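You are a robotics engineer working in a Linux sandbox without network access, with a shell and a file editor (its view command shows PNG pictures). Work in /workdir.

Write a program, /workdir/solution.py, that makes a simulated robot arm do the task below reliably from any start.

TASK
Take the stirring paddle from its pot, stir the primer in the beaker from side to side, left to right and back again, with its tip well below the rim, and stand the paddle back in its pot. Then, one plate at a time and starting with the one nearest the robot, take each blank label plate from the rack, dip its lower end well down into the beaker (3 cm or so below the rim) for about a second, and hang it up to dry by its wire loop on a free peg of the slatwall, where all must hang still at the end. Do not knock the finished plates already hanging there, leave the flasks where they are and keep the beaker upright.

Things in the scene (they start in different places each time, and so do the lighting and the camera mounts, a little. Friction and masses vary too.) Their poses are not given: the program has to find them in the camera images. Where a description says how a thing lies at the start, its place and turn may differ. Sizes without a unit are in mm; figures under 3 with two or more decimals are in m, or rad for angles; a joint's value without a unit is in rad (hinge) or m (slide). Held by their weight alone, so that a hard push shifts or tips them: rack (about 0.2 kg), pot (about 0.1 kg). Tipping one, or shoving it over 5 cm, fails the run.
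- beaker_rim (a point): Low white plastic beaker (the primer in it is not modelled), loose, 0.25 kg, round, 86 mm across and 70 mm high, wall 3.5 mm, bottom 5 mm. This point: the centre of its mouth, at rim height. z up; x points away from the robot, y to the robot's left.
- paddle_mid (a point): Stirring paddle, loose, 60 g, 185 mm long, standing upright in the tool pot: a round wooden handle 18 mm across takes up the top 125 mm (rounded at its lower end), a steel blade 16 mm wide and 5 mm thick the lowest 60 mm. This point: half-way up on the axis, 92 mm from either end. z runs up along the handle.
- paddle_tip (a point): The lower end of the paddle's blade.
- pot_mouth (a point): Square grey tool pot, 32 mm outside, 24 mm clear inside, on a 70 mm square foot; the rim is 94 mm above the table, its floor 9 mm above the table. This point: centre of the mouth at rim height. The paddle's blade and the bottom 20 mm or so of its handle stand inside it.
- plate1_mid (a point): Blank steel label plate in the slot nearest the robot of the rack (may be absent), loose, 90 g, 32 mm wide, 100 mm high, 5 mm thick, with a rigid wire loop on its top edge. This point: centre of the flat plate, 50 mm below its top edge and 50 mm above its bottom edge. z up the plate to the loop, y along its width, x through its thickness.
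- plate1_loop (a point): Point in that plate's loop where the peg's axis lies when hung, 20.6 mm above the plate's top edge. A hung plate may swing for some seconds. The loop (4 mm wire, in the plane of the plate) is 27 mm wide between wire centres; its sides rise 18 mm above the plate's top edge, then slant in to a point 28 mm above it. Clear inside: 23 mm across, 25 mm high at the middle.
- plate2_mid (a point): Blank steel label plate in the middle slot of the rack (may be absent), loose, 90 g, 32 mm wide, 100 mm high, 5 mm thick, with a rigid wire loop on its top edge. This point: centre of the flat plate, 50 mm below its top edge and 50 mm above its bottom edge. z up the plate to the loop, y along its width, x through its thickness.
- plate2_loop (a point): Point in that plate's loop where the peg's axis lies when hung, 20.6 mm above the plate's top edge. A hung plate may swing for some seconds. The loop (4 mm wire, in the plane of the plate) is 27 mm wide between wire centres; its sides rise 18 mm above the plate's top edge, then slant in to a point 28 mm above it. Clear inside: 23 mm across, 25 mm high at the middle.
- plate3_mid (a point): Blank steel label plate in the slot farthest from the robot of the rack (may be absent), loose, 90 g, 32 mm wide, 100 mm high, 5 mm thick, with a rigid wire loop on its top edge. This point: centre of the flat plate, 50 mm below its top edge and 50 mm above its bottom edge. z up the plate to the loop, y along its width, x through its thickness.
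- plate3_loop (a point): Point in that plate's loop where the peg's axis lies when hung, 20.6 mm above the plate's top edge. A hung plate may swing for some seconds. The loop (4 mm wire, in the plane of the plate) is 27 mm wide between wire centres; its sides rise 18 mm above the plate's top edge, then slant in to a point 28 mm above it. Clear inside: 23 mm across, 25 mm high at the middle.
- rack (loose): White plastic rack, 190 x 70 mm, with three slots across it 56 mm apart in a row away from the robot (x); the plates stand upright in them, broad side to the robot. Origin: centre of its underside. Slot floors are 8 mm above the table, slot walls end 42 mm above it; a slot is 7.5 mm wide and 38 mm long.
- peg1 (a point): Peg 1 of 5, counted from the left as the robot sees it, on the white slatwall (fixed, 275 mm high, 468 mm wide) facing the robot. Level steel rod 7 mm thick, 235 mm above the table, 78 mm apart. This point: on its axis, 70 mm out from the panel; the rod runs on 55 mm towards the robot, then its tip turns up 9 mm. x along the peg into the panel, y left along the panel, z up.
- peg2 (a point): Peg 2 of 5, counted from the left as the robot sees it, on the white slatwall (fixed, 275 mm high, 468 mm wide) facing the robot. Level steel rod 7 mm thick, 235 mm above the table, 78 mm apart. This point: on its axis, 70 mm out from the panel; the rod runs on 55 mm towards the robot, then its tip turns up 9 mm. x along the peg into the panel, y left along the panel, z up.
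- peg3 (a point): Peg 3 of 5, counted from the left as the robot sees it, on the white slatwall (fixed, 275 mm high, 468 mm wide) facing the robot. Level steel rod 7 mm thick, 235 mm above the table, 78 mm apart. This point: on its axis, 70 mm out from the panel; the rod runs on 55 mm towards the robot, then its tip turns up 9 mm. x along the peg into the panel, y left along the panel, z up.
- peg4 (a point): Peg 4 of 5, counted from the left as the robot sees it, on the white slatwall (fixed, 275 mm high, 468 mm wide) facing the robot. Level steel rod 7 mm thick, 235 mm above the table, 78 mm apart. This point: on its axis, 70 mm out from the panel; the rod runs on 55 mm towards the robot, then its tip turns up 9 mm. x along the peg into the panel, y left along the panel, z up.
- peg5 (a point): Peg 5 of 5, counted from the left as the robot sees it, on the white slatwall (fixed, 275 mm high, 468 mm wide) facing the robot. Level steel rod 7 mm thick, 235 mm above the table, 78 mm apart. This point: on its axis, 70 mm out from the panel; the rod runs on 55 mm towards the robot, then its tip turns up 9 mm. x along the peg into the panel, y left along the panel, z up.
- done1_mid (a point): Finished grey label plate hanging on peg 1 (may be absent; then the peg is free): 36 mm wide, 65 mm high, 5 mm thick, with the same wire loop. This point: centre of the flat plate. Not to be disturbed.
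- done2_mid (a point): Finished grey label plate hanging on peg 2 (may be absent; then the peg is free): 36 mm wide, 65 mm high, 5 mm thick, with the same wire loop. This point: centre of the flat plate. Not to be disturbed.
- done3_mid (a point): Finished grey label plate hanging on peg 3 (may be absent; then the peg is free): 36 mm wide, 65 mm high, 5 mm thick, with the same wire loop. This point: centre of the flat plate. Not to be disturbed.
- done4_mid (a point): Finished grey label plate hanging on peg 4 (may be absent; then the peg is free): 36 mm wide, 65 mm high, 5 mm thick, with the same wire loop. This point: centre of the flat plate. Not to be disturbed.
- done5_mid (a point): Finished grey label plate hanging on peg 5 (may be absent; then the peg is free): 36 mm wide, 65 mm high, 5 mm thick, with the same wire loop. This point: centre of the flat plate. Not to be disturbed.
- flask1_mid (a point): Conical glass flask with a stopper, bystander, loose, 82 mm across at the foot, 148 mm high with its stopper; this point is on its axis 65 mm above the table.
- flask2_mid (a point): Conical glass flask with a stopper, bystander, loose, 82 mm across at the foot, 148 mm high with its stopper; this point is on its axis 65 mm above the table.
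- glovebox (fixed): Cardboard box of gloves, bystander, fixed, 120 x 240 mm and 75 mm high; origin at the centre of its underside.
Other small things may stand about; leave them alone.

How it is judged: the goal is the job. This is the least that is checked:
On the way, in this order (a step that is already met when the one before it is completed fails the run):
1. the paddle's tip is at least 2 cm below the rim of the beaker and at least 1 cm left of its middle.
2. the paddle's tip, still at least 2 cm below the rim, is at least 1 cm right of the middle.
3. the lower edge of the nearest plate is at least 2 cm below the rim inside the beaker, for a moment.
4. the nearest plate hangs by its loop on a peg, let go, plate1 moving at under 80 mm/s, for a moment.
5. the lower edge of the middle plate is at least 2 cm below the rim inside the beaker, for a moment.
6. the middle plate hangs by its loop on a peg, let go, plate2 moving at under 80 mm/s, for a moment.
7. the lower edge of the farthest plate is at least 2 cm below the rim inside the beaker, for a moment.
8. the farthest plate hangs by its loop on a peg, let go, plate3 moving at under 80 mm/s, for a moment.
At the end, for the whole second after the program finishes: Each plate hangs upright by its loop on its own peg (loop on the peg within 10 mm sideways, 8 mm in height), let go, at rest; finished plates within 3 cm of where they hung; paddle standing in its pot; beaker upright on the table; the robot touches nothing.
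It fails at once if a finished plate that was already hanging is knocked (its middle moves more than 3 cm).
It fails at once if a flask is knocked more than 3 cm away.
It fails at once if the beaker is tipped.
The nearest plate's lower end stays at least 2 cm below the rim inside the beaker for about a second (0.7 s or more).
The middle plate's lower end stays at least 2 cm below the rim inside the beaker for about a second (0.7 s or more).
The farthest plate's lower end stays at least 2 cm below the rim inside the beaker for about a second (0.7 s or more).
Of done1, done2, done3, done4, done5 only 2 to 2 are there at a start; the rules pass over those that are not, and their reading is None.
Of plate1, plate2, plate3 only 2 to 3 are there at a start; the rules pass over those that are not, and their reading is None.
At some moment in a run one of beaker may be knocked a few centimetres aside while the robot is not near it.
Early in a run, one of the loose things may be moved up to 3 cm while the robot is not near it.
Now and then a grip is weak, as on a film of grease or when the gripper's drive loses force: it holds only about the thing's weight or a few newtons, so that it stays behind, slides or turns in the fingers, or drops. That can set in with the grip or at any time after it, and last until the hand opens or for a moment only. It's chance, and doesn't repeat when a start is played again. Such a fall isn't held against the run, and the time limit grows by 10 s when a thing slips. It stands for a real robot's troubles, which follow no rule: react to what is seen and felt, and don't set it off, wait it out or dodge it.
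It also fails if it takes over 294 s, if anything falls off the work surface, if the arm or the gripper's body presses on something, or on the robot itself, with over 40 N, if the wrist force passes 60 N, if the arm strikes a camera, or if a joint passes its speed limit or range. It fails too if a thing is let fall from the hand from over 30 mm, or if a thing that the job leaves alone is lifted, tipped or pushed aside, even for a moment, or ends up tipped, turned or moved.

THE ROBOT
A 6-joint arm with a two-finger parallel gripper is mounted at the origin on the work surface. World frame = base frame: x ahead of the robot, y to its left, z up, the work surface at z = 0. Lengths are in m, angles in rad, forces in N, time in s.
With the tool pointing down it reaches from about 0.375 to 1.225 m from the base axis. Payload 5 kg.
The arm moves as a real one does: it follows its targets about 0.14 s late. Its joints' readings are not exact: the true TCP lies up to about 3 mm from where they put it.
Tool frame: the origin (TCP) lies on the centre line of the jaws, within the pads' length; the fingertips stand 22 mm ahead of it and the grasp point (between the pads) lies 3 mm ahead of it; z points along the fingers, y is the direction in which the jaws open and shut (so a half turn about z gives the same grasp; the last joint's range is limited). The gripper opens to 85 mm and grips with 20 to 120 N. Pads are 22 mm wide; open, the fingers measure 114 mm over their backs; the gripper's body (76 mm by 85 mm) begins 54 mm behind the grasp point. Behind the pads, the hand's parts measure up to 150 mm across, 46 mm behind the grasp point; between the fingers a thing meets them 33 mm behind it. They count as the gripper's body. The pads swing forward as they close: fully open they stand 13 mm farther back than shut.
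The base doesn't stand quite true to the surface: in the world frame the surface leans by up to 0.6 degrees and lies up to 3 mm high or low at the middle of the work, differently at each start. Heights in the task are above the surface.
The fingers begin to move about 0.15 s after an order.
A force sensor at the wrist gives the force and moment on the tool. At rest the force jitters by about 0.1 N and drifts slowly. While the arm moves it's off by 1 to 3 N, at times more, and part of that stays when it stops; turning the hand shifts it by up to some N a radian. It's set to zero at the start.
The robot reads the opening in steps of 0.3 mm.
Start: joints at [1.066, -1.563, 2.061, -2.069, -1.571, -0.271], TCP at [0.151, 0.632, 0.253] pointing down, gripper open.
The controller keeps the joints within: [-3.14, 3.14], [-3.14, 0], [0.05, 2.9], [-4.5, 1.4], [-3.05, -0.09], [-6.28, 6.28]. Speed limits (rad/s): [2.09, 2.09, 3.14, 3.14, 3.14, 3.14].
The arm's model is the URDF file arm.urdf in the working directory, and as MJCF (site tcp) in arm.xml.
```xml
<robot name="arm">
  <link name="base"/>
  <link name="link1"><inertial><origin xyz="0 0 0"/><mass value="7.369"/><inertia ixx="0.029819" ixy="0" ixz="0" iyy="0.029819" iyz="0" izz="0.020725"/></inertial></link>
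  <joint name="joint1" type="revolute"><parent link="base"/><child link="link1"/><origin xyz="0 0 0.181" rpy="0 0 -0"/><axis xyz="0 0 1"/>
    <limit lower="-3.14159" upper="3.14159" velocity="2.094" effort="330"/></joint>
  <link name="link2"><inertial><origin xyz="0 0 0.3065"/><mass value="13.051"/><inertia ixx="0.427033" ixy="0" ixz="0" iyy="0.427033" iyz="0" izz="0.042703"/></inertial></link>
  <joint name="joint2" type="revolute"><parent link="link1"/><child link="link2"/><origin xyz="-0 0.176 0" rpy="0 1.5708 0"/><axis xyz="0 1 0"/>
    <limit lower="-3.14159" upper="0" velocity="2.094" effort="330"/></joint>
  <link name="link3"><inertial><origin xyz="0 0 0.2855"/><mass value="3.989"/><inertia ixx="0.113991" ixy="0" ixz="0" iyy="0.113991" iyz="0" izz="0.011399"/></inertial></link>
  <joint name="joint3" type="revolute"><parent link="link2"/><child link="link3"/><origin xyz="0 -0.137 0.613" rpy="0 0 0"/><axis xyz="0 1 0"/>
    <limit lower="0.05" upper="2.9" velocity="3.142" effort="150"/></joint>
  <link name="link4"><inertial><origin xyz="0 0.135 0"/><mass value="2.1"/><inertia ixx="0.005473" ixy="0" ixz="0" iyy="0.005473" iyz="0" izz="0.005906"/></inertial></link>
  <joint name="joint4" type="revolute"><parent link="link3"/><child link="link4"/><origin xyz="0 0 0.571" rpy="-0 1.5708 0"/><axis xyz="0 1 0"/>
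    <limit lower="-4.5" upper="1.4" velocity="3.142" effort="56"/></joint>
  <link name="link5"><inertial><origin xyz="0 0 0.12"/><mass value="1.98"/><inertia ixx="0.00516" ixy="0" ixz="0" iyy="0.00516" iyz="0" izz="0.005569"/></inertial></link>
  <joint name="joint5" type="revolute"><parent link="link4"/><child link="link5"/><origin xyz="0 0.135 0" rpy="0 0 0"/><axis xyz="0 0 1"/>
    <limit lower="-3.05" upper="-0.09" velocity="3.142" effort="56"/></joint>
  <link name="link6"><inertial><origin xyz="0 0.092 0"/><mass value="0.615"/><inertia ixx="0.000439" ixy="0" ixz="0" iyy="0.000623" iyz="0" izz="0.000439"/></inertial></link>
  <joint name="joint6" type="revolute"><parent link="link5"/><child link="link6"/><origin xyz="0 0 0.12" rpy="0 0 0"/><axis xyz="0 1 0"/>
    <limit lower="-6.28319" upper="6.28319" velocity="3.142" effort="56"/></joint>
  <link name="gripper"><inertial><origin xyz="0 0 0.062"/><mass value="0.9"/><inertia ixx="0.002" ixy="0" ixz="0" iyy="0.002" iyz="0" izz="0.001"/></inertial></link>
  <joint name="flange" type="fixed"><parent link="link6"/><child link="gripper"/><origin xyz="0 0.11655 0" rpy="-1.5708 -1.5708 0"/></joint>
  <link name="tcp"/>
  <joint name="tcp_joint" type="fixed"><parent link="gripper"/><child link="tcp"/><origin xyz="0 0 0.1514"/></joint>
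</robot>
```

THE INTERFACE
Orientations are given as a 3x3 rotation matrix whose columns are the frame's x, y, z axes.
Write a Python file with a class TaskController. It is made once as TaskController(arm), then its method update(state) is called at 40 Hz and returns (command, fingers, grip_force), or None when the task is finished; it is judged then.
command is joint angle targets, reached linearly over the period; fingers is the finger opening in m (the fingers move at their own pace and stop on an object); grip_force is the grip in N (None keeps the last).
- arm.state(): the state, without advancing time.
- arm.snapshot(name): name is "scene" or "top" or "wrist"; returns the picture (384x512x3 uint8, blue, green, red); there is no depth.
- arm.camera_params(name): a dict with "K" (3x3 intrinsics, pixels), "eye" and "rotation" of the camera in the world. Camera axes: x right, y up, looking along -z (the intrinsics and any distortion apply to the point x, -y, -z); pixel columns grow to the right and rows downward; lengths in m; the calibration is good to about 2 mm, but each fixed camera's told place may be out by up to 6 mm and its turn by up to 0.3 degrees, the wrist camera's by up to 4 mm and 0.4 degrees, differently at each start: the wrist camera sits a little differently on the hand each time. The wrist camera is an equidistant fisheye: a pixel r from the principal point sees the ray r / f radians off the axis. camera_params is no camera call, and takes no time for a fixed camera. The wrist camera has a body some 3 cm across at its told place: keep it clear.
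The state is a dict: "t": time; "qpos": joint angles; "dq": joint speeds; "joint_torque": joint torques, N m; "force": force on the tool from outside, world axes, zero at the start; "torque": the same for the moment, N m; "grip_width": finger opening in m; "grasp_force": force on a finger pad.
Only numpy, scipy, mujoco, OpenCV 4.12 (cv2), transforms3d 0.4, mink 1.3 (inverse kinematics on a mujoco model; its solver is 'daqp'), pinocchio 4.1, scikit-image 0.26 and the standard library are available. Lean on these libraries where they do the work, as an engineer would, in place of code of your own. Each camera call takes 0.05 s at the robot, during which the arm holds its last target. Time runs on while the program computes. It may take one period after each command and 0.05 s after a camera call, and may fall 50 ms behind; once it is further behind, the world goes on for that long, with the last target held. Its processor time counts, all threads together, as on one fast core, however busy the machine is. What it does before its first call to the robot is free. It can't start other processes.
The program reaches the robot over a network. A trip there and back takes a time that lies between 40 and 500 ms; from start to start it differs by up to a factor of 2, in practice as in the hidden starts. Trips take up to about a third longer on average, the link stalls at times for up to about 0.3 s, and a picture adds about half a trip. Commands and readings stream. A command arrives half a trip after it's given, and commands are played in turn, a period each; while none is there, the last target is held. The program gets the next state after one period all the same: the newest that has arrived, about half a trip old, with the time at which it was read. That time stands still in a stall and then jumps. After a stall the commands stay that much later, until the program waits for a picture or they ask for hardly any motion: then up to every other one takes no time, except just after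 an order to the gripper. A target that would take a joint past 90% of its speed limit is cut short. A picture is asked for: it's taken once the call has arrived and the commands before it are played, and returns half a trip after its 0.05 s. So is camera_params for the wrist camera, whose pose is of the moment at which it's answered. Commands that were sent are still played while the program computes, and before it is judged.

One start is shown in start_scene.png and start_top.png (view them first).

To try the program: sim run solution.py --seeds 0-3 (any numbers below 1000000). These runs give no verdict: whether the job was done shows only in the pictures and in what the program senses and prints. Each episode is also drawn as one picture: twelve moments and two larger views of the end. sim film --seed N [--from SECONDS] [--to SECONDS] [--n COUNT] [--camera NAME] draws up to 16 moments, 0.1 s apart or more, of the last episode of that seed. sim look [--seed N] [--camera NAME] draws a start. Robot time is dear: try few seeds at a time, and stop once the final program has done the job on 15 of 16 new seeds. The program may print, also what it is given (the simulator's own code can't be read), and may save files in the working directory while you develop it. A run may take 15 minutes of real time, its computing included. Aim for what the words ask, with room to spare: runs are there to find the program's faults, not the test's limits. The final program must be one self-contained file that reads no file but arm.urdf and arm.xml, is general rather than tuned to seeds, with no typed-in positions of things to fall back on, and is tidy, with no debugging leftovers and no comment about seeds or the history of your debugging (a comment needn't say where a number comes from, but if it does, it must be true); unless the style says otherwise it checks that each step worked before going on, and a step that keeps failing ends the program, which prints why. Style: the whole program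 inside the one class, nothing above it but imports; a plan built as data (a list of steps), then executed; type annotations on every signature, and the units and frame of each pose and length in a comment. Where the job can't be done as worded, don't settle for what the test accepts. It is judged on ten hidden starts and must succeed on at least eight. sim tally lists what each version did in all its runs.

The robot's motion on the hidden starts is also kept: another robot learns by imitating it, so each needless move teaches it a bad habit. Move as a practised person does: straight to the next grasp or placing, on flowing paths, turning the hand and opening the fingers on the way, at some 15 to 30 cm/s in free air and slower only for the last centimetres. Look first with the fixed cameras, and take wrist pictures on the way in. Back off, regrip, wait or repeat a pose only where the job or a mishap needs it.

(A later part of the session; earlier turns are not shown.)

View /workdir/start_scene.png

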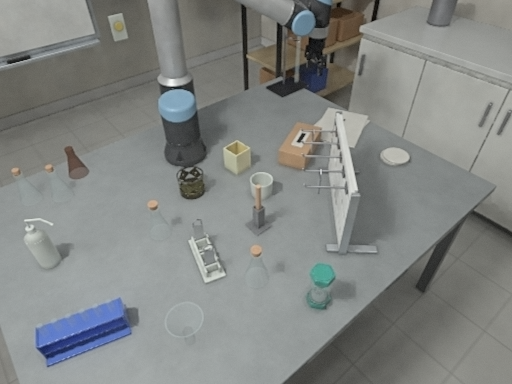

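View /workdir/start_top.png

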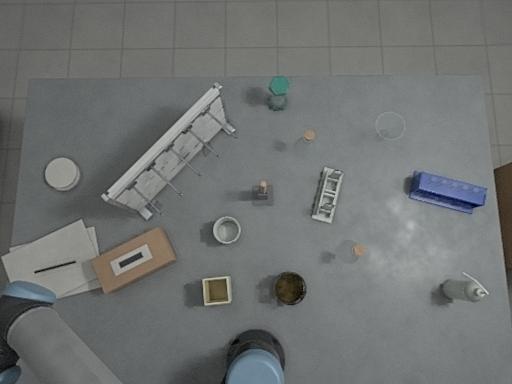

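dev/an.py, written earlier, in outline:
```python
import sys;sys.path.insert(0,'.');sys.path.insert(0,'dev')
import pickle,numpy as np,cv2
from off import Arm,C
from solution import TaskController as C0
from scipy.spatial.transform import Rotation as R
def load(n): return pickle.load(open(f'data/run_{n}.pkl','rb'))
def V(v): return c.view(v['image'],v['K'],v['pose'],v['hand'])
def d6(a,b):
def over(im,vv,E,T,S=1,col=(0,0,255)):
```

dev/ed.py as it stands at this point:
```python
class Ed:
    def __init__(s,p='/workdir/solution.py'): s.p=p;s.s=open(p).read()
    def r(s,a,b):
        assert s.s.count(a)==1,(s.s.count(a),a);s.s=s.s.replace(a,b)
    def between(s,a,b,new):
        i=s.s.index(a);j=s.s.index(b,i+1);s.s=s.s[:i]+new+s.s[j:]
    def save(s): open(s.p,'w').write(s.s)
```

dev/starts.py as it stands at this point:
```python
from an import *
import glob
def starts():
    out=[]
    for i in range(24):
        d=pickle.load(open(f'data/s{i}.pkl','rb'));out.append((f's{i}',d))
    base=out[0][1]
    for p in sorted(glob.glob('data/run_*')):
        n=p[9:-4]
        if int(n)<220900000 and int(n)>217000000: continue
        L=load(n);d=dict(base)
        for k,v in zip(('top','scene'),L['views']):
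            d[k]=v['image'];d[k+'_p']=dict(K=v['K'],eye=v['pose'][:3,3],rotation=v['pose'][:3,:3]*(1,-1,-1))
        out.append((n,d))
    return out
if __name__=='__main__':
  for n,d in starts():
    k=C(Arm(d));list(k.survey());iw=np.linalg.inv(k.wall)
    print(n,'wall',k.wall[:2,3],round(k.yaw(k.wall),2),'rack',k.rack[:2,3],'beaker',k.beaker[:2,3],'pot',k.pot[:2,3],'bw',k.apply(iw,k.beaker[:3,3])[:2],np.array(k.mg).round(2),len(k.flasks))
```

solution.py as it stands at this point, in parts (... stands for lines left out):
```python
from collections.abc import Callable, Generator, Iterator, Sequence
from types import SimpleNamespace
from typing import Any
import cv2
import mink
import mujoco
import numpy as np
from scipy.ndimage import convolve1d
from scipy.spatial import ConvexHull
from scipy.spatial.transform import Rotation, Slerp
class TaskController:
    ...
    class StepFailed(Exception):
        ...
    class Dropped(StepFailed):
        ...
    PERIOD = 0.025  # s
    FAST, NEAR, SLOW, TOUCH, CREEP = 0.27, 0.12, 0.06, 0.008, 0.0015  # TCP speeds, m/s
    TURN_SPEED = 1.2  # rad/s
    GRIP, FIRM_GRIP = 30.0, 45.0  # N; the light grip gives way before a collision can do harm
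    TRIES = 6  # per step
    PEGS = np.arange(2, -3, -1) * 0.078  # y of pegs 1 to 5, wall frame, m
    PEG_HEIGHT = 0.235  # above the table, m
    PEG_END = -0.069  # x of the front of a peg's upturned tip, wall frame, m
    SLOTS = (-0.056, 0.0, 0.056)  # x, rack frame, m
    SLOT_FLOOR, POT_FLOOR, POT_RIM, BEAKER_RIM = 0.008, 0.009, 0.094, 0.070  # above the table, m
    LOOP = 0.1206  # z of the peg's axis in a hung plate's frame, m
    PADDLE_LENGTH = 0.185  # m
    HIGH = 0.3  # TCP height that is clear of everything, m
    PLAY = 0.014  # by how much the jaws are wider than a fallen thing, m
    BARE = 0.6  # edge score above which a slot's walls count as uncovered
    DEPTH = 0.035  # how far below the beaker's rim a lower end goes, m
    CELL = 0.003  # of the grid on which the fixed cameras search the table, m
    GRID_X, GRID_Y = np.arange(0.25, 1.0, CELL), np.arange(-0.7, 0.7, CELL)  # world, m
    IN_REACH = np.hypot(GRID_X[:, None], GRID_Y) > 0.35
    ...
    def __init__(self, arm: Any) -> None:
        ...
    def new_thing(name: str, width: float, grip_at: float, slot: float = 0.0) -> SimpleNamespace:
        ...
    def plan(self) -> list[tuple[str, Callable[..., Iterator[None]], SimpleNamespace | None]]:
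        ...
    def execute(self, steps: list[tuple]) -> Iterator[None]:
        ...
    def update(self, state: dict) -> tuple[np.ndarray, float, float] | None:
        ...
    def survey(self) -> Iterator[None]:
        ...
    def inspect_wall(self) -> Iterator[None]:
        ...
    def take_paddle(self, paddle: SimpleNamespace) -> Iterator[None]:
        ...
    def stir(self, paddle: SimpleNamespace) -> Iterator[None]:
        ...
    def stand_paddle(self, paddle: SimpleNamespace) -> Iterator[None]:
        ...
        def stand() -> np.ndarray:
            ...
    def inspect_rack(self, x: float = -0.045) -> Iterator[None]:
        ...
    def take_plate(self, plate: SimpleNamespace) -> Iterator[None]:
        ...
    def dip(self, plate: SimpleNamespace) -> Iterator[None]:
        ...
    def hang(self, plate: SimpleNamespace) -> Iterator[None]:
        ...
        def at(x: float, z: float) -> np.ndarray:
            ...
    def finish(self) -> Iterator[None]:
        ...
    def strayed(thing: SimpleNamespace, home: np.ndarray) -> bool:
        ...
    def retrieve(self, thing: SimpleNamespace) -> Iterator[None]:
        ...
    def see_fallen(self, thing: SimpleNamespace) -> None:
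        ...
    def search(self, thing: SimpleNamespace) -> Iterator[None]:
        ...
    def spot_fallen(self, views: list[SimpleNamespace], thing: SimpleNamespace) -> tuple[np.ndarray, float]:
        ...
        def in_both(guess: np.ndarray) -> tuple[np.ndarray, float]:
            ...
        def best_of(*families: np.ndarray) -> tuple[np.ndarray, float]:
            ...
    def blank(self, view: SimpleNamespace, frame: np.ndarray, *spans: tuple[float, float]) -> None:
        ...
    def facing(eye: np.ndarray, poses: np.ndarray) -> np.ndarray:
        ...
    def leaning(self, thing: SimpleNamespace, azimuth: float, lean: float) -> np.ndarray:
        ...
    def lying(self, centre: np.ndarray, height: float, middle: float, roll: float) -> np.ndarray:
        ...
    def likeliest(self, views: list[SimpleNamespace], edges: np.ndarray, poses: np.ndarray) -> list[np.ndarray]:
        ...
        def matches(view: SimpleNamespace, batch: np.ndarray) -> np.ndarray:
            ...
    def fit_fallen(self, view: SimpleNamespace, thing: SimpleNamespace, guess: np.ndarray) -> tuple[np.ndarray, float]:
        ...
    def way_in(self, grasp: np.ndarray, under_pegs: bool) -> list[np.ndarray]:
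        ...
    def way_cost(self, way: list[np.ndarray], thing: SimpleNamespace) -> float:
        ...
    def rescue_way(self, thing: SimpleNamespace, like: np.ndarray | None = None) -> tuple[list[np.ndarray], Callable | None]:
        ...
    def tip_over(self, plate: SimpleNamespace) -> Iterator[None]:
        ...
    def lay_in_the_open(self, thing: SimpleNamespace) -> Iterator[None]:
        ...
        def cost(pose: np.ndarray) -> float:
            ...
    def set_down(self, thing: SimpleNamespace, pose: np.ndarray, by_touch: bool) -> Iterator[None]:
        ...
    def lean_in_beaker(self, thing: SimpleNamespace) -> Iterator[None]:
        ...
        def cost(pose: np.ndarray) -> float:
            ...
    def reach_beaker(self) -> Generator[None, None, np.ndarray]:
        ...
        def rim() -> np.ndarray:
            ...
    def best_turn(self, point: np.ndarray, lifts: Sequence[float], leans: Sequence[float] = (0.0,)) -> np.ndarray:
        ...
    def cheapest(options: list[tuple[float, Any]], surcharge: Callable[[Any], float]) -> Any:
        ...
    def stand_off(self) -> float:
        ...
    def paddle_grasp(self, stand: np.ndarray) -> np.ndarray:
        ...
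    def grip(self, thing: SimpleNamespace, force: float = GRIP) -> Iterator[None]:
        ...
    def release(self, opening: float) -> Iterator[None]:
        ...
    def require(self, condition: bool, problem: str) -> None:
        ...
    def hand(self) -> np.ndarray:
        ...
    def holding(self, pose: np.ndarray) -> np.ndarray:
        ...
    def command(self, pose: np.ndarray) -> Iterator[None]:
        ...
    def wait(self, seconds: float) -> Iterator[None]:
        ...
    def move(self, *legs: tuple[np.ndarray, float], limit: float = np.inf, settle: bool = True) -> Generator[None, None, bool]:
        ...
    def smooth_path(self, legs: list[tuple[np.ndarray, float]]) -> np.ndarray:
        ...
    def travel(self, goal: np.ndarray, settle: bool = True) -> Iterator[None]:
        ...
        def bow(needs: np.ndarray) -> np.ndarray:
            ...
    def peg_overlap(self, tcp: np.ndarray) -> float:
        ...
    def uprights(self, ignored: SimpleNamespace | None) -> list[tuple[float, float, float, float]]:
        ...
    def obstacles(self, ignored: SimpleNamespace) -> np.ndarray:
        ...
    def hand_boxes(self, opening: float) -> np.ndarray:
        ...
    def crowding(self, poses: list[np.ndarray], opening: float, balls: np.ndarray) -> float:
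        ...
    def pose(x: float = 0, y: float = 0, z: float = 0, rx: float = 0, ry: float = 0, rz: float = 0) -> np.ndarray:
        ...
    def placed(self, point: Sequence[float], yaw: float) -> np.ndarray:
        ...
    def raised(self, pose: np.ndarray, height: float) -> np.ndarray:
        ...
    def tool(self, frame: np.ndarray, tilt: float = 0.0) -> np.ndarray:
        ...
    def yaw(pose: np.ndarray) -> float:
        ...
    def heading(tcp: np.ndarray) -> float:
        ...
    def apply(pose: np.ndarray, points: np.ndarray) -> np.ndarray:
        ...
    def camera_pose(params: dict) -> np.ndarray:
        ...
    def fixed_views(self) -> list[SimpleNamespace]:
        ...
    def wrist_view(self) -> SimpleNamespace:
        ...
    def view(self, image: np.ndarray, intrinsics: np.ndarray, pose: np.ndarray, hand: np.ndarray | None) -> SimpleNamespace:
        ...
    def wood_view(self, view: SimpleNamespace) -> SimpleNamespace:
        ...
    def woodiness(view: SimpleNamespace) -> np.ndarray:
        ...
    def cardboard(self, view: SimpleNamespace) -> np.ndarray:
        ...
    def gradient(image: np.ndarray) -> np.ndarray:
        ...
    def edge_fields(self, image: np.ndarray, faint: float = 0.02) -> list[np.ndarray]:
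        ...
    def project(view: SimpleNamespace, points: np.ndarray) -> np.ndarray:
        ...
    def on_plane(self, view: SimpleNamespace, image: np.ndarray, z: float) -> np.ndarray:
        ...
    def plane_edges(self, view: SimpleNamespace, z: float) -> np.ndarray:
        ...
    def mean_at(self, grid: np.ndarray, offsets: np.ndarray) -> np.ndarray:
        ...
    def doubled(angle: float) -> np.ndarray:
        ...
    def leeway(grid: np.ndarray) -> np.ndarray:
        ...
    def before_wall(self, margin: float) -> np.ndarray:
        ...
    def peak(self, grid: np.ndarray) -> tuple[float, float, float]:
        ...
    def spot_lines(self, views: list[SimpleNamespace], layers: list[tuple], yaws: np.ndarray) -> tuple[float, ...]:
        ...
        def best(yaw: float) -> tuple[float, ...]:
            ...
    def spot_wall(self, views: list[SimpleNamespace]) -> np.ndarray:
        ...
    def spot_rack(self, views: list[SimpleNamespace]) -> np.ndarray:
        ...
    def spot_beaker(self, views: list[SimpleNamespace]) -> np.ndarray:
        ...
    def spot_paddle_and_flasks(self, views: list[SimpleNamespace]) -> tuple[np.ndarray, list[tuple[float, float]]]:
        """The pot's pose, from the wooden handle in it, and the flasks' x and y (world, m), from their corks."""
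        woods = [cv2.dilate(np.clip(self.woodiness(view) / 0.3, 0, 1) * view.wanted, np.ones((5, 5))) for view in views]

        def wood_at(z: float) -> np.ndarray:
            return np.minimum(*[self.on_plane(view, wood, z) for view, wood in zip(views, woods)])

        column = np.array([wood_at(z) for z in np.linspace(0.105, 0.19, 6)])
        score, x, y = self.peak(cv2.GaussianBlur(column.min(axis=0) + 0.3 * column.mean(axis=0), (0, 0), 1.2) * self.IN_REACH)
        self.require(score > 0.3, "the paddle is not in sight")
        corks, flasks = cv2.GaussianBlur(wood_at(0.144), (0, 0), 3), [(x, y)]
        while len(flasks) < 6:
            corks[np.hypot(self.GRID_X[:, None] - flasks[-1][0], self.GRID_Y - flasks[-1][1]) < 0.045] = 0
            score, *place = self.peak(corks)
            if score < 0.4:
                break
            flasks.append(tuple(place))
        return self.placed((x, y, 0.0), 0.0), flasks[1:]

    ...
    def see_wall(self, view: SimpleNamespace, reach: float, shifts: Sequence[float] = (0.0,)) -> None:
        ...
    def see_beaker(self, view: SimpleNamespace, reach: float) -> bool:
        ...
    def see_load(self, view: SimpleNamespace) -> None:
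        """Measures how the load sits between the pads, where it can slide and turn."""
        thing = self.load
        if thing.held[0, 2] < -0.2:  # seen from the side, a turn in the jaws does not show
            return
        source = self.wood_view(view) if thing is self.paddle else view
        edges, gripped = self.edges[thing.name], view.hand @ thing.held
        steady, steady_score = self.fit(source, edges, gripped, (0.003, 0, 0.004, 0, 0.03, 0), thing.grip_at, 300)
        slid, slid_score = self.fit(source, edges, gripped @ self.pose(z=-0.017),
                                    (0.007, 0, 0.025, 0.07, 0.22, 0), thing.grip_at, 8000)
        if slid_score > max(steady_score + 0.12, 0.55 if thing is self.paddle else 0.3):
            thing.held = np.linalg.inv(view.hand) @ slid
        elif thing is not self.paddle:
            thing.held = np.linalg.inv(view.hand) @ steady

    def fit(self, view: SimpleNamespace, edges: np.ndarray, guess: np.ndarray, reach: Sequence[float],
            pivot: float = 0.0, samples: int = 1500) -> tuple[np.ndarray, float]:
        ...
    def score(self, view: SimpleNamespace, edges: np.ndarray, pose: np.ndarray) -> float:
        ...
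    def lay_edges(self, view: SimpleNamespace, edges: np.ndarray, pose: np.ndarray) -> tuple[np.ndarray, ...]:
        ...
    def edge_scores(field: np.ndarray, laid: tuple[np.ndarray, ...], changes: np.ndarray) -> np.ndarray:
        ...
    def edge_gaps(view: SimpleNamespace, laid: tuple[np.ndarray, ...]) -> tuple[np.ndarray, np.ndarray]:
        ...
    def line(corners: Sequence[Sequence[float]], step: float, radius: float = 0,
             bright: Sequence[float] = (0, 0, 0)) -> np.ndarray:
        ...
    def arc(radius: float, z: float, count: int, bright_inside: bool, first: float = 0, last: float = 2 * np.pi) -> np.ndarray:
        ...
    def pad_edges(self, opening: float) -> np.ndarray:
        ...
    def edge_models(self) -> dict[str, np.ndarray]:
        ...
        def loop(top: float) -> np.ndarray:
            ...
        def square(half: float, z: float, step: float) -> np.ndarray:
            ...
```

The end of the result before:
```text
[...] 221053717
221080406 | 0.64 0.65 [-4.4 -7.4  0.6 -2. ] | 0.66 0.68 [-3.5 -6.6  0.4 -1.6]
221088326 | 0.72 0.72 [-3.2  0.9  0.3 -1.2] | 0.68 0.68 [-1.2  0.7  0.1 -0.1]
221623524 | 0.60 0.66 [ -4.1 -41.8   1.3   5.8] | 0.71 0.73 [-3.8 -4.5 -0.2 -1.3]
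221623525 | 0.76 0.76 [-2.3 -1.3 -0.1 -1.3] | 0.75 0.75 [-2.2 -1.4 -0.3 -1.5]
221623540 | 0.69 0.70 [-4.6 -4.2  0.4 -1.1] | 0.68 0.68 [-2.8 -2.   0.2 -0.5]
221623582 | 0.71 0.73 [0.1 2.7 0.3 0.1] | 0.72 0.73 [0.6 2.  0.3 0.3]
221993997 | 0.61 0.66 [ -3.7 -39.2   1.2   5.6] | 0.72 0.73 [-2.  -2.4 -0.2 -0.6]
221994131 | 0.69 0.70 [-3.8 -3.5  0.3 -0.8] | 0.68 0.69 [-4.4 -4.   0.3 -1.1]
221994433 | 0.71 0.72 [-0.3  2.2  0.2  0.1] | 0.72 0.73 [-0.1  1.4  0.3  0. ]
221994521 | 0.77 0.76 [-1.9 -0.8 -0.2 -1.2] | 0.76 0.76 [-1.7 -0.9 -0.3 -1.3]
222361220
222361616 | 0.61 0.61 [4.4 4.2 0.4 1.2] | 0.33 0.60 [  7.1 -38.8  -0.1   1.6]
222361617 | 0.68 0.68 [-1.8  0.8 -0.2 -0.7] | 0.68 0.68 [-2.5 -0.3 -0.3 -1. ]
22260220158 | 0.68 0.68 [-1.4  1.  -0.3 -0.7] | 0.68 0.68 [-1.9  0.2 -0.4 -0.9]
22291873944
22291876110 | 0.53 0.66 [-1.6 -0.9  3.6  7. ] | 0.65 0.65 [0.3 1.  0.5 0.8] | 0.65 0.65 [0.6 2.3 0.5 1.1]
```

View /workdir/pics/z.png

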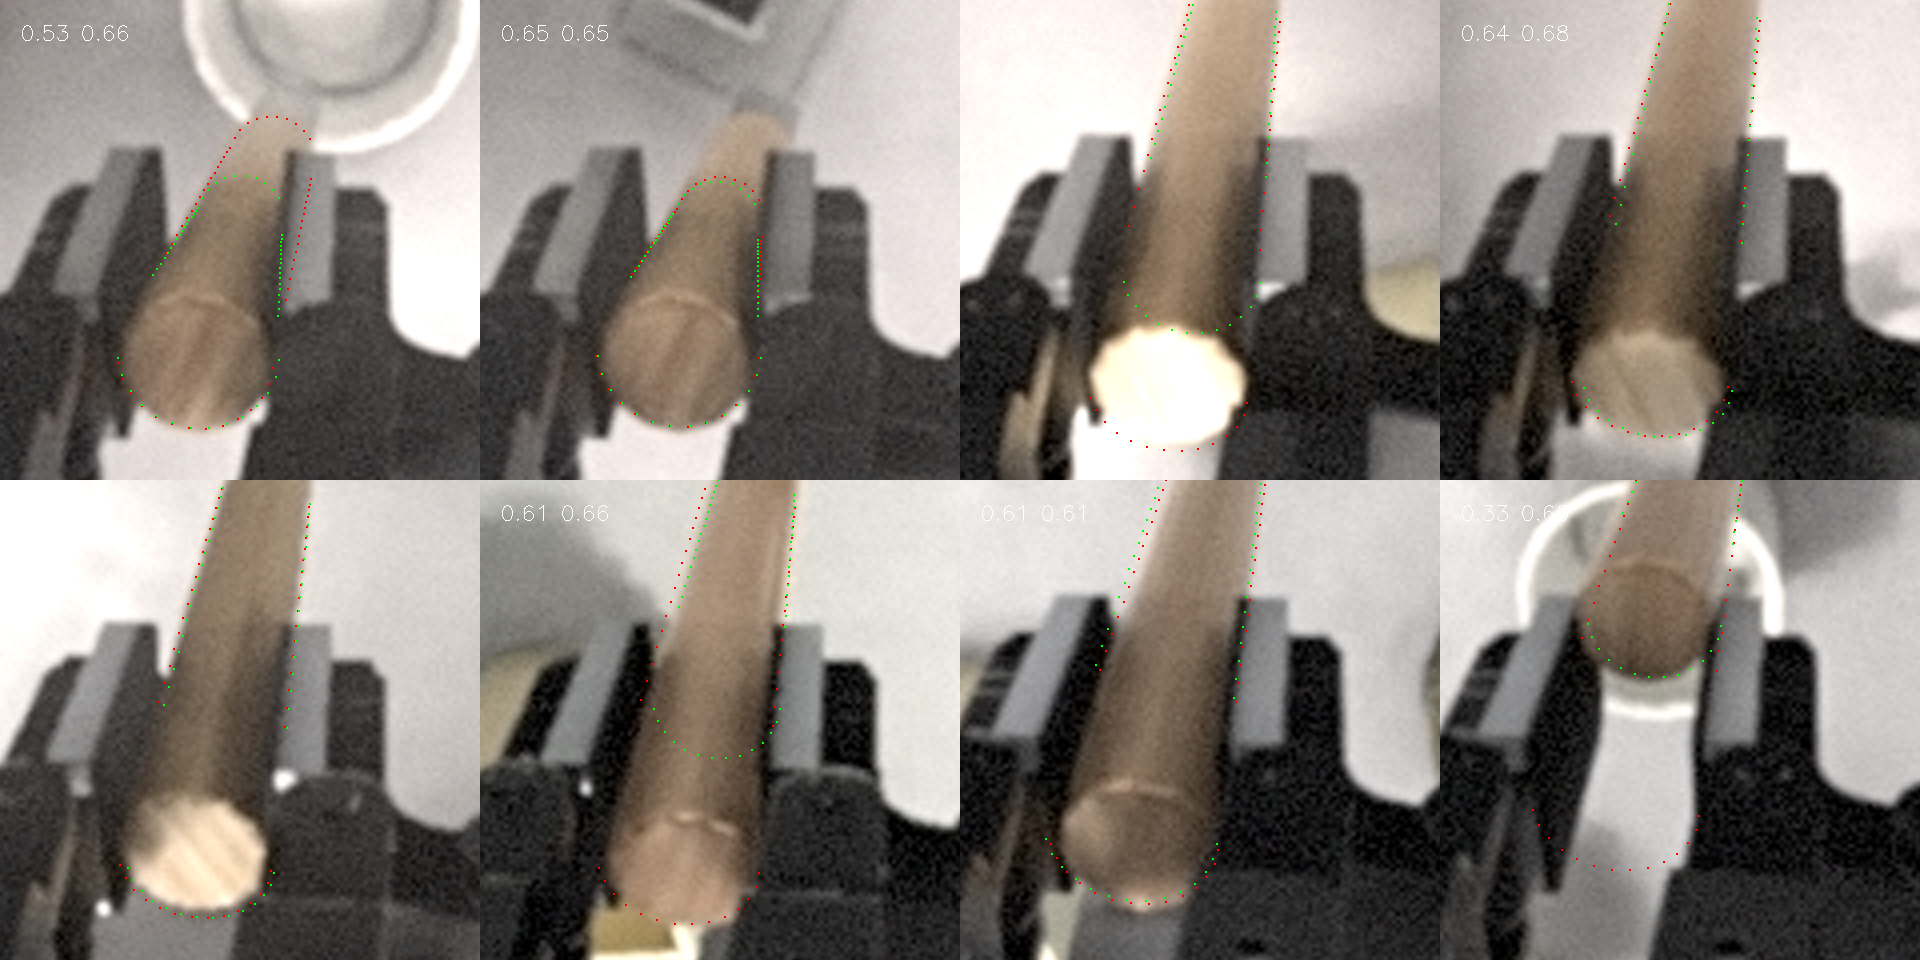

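```bash
cd /workdir; cat > dev/t4.py <<'E'
from an import *
import glob,time
seen=[]
for p in sorted(glob.glob('data/run_*')):
    n=p[9:-4];L=load(n)
    if len(L['views'])<4 or L['views'][3]['step']!='find the free pegs': continue
    vs=[V(v) for v in L['views'][:2]]
    for v in vs: v.wanted=1-c.cardboard(v)
    pot,fl=c.spot_paddle_and_flasks(vs)
    if any(np.linalg.norm(pot[:2,3]-s)<.0045 for s in seen): continue
    seen.append(pot[:2,3]);w=V(L['views'][3]);ww=c.wood_view(w);out=[];t=time.time()
    for x,y in [pot[:2,3]]+fl:
        g=c.placed((x,y,0),0)
        top=c.fit(vs[0],c.edges['pot'],g,(.012,.012,0,0,0,.78),samples=600)[1]
        sc=c.fit(vs[1],c.edges['pot'],g,(.012,.012,0,0,0,.78),samples=600)[1]
        wp=c.fit(w,c.edges['pot'],g,(.035,.035,0,0,0,.78),samples=3000)[1]
        out.append('%.2f,%.2f: %.2f %.2f %.2f'%(x,y,top,sc,wp))
    print(n,*out,round(time.time()-t,2),sep=' | ')
E
python dev/t4.py
```

```text
217998264 | 0.58,-0.03: 0.19 0.14 0.20 | 0.25,0.11: 0.27 -0.02 0.01 | 0.36,-0.30: 0.07 0.10 0.00 | 0.71,-0.14: 0.06 0.15 0.07 | 0.25,-0.14: 0.17 0.14 0.00 | 0.24
218032157 | 0.62,-0.02: 0.21 0.23 0.22 | 0.68,-0.14: 0.20 0.12 0.12 | 0.39,-0.27: 0.14 0.10 0.00 | 0.27,-0.11: 0.13 0.17 0.00 | 0.14
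218210860 | 0.62,-0.15: -0.08 0.18 0.18 | 0.73,-0.18: 0.08 0.09 -0.01 | 0.30,-0.44: 0.09 0.10 0.00 | 0.27,-0.11: 0.07 0.21 0.20 | 0.15
218233901 | 0.62,-0.18: 0.16 0.26 0.29 | 0.42,-0.38: 0.09 0.09 0.49 | 0.79,-0.26: 0.06 0.10 0.11 | 0.27,-0.11: 0.12 0.28 0.46 | 0.25,-0.15: 0.14 0.13 0.00 | 0.19
218233922 | 0.59,-0.01: 0.18 0.25 0.22 | 0.72,-0.15: 0.10 0.13 0.12 | 0.31,-0.33: 0.15 0.22 0.00 | 0.27,-0.11: 0.17 -0.02 0.00 | 0.14
218235064 | 0.54,0.01: 0.34 0.17 0.24 | 0.70,-0.10: 0.13 0.13 0.16 | 0.38,-0.31: 0.10 0.07 0.00 | 0.27,-0.12: 0.14 0.26 0.00 | 0.19
218295256 | 0.62,-0.05: 0.22 0.23 0.26 | 0.25,0.10: 0.10 -0.03 0.20 | 0.39,-0.29: 0.13 0.17 0.00 | 0.71,-0.14: 0.11 0.11 0.16 | 0.26,-0.14: 0.20 0.26 0.00 | 0.14
218343924 | 0.59,-0.05: 0.27 0.18 0.35 | 0.73,-0.12: 0.17 0.12 0.19 | 0.39,-0.33: 0.11 0.11 0.00 | 0.27,-0.11: 0.09 0.20 0.00 | 0.11
218354905 | 0.57,-0.08: 0.18 0.19 0.21 | 0.25,0.11: 0.31 0.12 0.10 | 0.25,-0.43: 0.11 0.11 0.00 | 0.74,-0.15: 0.05 0.13 0.09 | 0.27,-0.11: 0.15 0.06 0.00 | 0.2
218663485 | 0.63,-0.02: 0.16 -0.05 0.22 | 0.25,0.10: 0.09 0.21 0.25 | 0.69,-0.13: 0.09 0.09 0.14 | 0.39,-0.33: 0.12 0.13 0.00 | 0.22
219050550 | 0.59,-0.14: 0.30 0.20 0.34 | 0.79,-0.18: 0.08 0.12 0.21 | 0.36,-0.26: 0.10 0.11 0.55 | 0.09
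219050555 | 0.62,-0.03: 0.25 0.27 0.36 | 0.71,-0.12: 0.08 0.13 0.12 | 0.36,-0.31: 0.13 0.19 0.00 | 0.25,0.10: 0.09 0.15 0.19 | 0.27,-0.11: 0.11 0.31 0.00 | 0.13
219050556 | 0.50,-0.03: 0.28 0.26 0.16 | 0.25,0.11: 0.17 0.14 0.17 | 0.34,-0.29: 0.08 0.06 0.00 | 0.72,-0.08: 0.09 0.16 0.11 | 0.27,-0.11: 0.11 0.16 0.00 | 0.13
219050558 | 0.60,-0.07: 0.20 0.19 0.19 | 0.42,-0.44: 0.06 0.09 0.00 | 0.73,-0.13: 0.15 0.11 0.12 | 0.09
219592580 | 0.60,-0.17: 0.28 0.17 0.26 | 0.81,-0.24: 0.18 0.17 0.13 | 0.38,-0.44: 0.12 0.08 0.00 | 0.27,-0.11: 0.14 0.16 0.14 | 0.2
219602382 | 0.53,-0.14: 0.32 0.17 0.35 | 0.73,-0.16: 0.11 0.10 0.20 | 0.37,-0.30: 0.12 0.11 0.62 | 0.27,-0.11: 0.11 0.20 0.73 | 0.21
220951444 | 0.49,-0.08: 0.34 0.15 0.18 | 0.25,0.11: 0.20 -0.00 0.10 | 0.33,-0.16: 0.12 0.06 0.00 | 0.69,-0.12: 0.11 0.11 0.11 | 0.22
220951537 | 0.57,-0.14: 0.21 0.15 0.31 | 0.25,0.10: 0.13 0.11 0.09 | 0.72,-0.23: 0.17 0.13 0.17 | 0.38,-0.27: 0.15 0.15 0.00 | 0.23
220951672 | 0.58,-0.10: 0.19 0.22 0.32 | 0.25,-0.14: 0.16 0.32 0.00 | 0.72,-0.17: 0.09 -0.00 0.13 | 0.39,-0.36: 0.12 0.10 0.00 | 0.27,-0.09: 0.09 -0.01 0.00 | 0.2
220951760 | 0.65,-0.17: 0.24 0.27 0.36 | 0.84,-0.22: 0.08 0.16 0.13 | 0.35,-0.35: 0.11 0.17 0.00 | 0.14
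221043670 | 0.56,-0.09: 0.25 0.23 0.36 | 0.25,0.10: 0.18 0.07 0.17 | 0.38,-0.43: 0.14 0.16 0.00 | 0.72,-0.15: 0.10 0.07 0.13 | 0.16
221053717 | 0.62,-0.00: 0.26 0.15 0.26 | 0.74,-0.14: 0.13 0.07 0.11 | 0.39,-0.36: 0.10 0.08 0.00 | 0.27,-0.11: 0.14 0.23 0.00 | 0.11
221080406 | 0.59,-0.08: 0.24 0.20 0.24 | 0.70,-0.14: 0.17 0.14 0.13 | 0.42,-0.36: 0.05 0.12 0.00 | 0.25,0.10: 0.18 0.20 0.27 | 0.27,-0.12: 0.10 0.28 0.00 | 0.22
221088326 | 0.60,0.03: 0.22 0.26 0.26 | 0.25,0.10: 0.25 0.08 0.12 | 0.73,-0.14: 0.09 0.15 0.10 | 0.39,-0.17: 0.14 0.20 0.48 | 0.22
222361616 | 0.54,-0.07: 0.28 0.18 0.21 | 0.66,-0.11: 0.12 0.17 0.07 | 0.34,-0.32: 0.17 0.14 0.00 | 0.25,0.11: 0.12 -0.05 0.17 | 0.27,-0.11: 0.10 0.22 0.00 | 0.24
222361617 | 0.54,-0.19: 0.31 0.25 0.27 | 0.25,0.10: 0.17 0.04 0.04 | 0.68,-0.14: 0.10 0.02 0.16 | 0.34,-0.33: 0.13 0.13 0.00 | 0.25,-0.14: 0.14 0.21 0.00 | 0.27,-0.10: -0.02 0.03 0.30 | 0.29
22291873944 | 0.70,-0.11: 0.08 0.21 0.09 | 0.38,-0.39: 0.06 0.07 0.00 | 0.64,-0.05: 0.19 0.24 0.22 | 0.17
22291876110 | 0.66,-0.05: 0.25 0.29 0.23 | 0.26,-0.41: 0.09 0.18 0.00 | 0.70,-0.18: 0.03 0.15 0.09 | 0.17
```

```bash
cd /workdir/dev && python - <<'E'
from ed import Ed
e=Ed()
e.r('''        slid, slid_score = self.fit(source, edges, gripped @ self.pose(z=-0.017),
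                                    (0.007, 0, 0.025, 0.07, 0.22, 0), thing.grip_at, 8000)
        if slid_score > max(steady_score + 0.12, 0.55 if thing is self.paddle else 0.3):
''','''        # The pads keep the long handle from rolling, and hide so much of it that a slide must show plainly.
        roll, lead, least = (0.015, 0.2, 0.55) if thing is self.paddle else (0.07, 0.12, 0.3)  # rad, and two scores
        slid, slid_score = self.fit(source, edges, gripped @ self.pose(z=-0.017),
                                    (0.007, 0, 0.025, roll, 0.22, 0), thing.grip_at, 8000)
        if slid_score > max(steady_score + lead, least):
''')
e.between("        woods = [cv2.dilate(","        while len(flasks) < 6:",'''        woods = [np.clip(self.woodiness(view) / 0.3, 0, 1) * view.wanted for view in views]

        def wood_over(heights: Sequence[float]) -> np.ndarray:
            """Per cell, how far both cameras see wood at all these heights (m)."""
            columns = [np.array([self.on_plane(view, wood, z) for z in heights]) for view, wood in zip(views, woods)]
            return np.minimum(*[self.leeway(column.min(axis=0) + 0.3 * column.mean(axis=0)) for column in columns])

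        score, x, y = self.peak(cv2.GaussianBlur(wood_over(np.linspace(0.108, 0.188, 12)), (0, 0), 1.5) * self.IN_REACH)
        self.require(score > 0.3, "the paddle is not in sight")
        corks, flasks = cv2.GaussianBlur(wood_over([0.144]), (0, 0), 3) * self.IN_REACH, [(x, y)]
''')
e.r("            if score < 0.4:\n","            if score < 0.5:\n")
e.save()
E
cd ..; sed -i 's/if int(n)<220900000 and int(n)>217000000: continue/if n not in "220951444 220951537 220951672 220951760 221043670 221053717 221080406 221088326 22291873944 22291876110".split(): continue/; s/len(k.flasks))/np.round(k.flasks,2).tolist())/' dev/starts.py; sed -i 's/-r\[2\])<.1\]/-r[2])<.06]/' dev/off.py; python dev/starts.py | sed 's/wall.*pot/pot/; s/bw \[[^]]*\]//'
```

```text
s0 pot [ 0.616 -0.016]  [2.56 2.14 0.71 0.2  2.58 1.34 1.88 0.9 ] [[0.68, -0.14], [0.39, -0.27]]
s1 pot [ 0.577 -0.034]  [2.34 1.96 0.79 0.16 2.9  1.46 2.3  0.96] [[0.36, -0.3], [0.71, -0.14]]
s2 pot [ 0.619 -0.178]  [2.54 2.2  1.03 0.3  3.58 1.72 2.36 1.  ] [[0.42, -0.38], [0.79, -0.26]]
s3 pot [0.538 0.008]  [2.84 2.41 0.84 0.19 3.07 1.42 2.08 0.82] [[0.7, -0.1], [0.38, -0.31]]
s4 pot [ 0.595 -0.013]  [2.08 1.87 0.95 0.17 3.23 1.7  2.04 1.1 ] [[0.72, -0.15], [0.31, -0.33]]
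s5 pot [ 0.616 -0.148]  [2.57 2.13 0.78 0.22 3.34 1.61 2.38 1.02] [[0.73, -0.18], [0.3, -0.44]]
s6 pot [ 0.589 -0.055]  [2.77 2.35 0.98 0.19 2.58 1.26 2.26 0.93] [[0.73, -0.12], [0.39, -0.33]]
s7 pot [ 0.622 -0.049]  [1.73 1.59 0.77 0.25 2.82 1.18 1.75 0.95] [[0.39, -0.29], [0.71, -0.14]]
s8 pot [ 0.625 -0.016]  [1.85 1.66 0.82 0.25 2.93 1.29 2.26 0.96] [[0.69, -0.13], [0.39, -0.33]]
s9 pot [ 0.568 -0.079]  [2.84 2.34 0.75 0.22 3.53 1.67 2.25 0.9 ] [[0.25, -0.43], [0.74, -0.15]]
s10 pot [ 0.598 -0.073]  [2.06 1.87 0.86 0.26 2.89 1.28 1.87 0.81] [[0.42, -0.44], [0.73, -0.13]]
s11 pot [ 0.616 -0.031]  [1.82 1.58 0.85 0.21 2.68 1.49 2.24 1.17] [[0.71, -0.12], [0.36, -0.31]]
s12 pot [ 0.505 -0.031]  [2.77 2.29 0.78 0.2  3.08 1.4  2.25 0.87] [[0.34, -0.29], [0.72, -0.08]]
s13 pot [ 0.595 -0.136]  [1.93 1.78 0.83 0.31 2.88 1.13 2.25 0.95] [[0.79, -0.18], [0.36, -0.26]]
s14 pot [ 0.592 -0.172]  [2.82 2.4  0.57 0.3  2.57 1.13 1.99 0.83] [[0.81, -0.24], [0.38, -0.44]]
s15 pot [ 0.526 -0.136]  [2.38 2.16 0.61 0.21 2.66 1.13 2.1  0.89] [[0.73, -0.16], [0.37, -0.3]]
s16 pot [ 0.535 -0.19 ]  [1.76 1.65 0.86 0.18 2.75 1.12 2.3  0.89] [[0.68, -0.14], [0.34, -0.34]]
s17 pot [ 0.535 -0.067]  [2.48 2.08 0.7  0.18 2.67 1.64 2.01 0.9 ] [[0.66, -0.11], [0.34, -0.32]]
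s18 pot [ 0.592 -0.028]  [2.1  1.82 0.8  0.25 2.95 1.39 2.11 1.13] [[0.72, -0.12], [0.38, -0.29]]
s19 pot [ 0.484 -0.154]  [1.74 1.63 0.89 0.23 2.92 1.29 2.24 0.82] [[0.4, -0.48], [0.83, -0.22]]
s20 pot [ 0.571 -0.061]  [2.03 1.85 0.83 0.19 2.88 1.28 2.12 1.05] [[0.67, -0.11]]
s21 pot [ 0.613 -0.04 ]  [2.67 2.28 0.65 0.21 2.25 1.16 2.24 0.83] [[0.4, -0.35], [0.71, -0.1]]
s22 pot [ 0.553 -0.013]  [2.64 2.25 0.77 0.2  2.92 1.23 2.01 0.91] [[0.68, -0.13], [0.33, -0.29]]
s23 pot [ 0.655 -0.094]  [2.53 2.16 0.89 0.26 2.46 1.1  2.06 1.04] [[0.75, -0.16], [0.4, -0.38]]
220951444 pot [ 0.49  -0.085]  [1.85 1.65 0.75 0.18 2.93 1.29 1.63 0.96] [[0.33, -0.16], [0.69, -0.12]]
220951537 pot [ 0.565 -0.145]  [1.99 1.78 0.58 0.23 2.88 1.3  2.09 1.12] [[0.72, -0.23], [0.38, -0.27]]
220951672 pot [ 0.58  -0.103]  [1.96 1.81 0.71 0.2  2.56 1.16 1.58 0.92] [[0.72, -0.18], [0.39, -0.36]]
220951760 pot [ 0.646 -0.166]  [1.86 1.7  0.88 0.3  3.11 1.44 2.4  0.91] [[0.84, -0.22], [0.35, -0.35]]
221043670 pot [ 0.562 -0.088]  [2.07 1.85 0.74 0.2  2.34 1.08 2.17 0.89] [[0.72, -0.15], [0.38, -0.43]]
221053717 pot [ 0.619 -0.001]  [2.64 2.28 0.82 0.2  2.49 1.17 2.15 0.92] [[0.74, -0.14], [0.38, -0.36]]
221080406 pot [ 0.592 -0.082]  [2.64 2.29 0.97 0.23 3.3  1.5  2.17 0.9 ] [[0.42, -0.36], [0.7, -0.14]]
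221088326 pot [0.604 0.029]  [2.13 1.88 0.81 0.19 3.   1.31 1.52 1.  ] [[0.73, -0.14], [0.39, -0.17]]
22291873944 pot [ 0.703 -0.109]  [1.99 1.76 0.8  0.62 2.65 1.11 1.8  0.94] [[0.38, -0.39], [0.64, -0.05]]
22291876110 pot [ 0.658 -0.049]  [2.   1.77 0.93 0.22 2.81 1.27 2.15 1.12] [[0.7, -0.18], [0.26, -0.41]]
```

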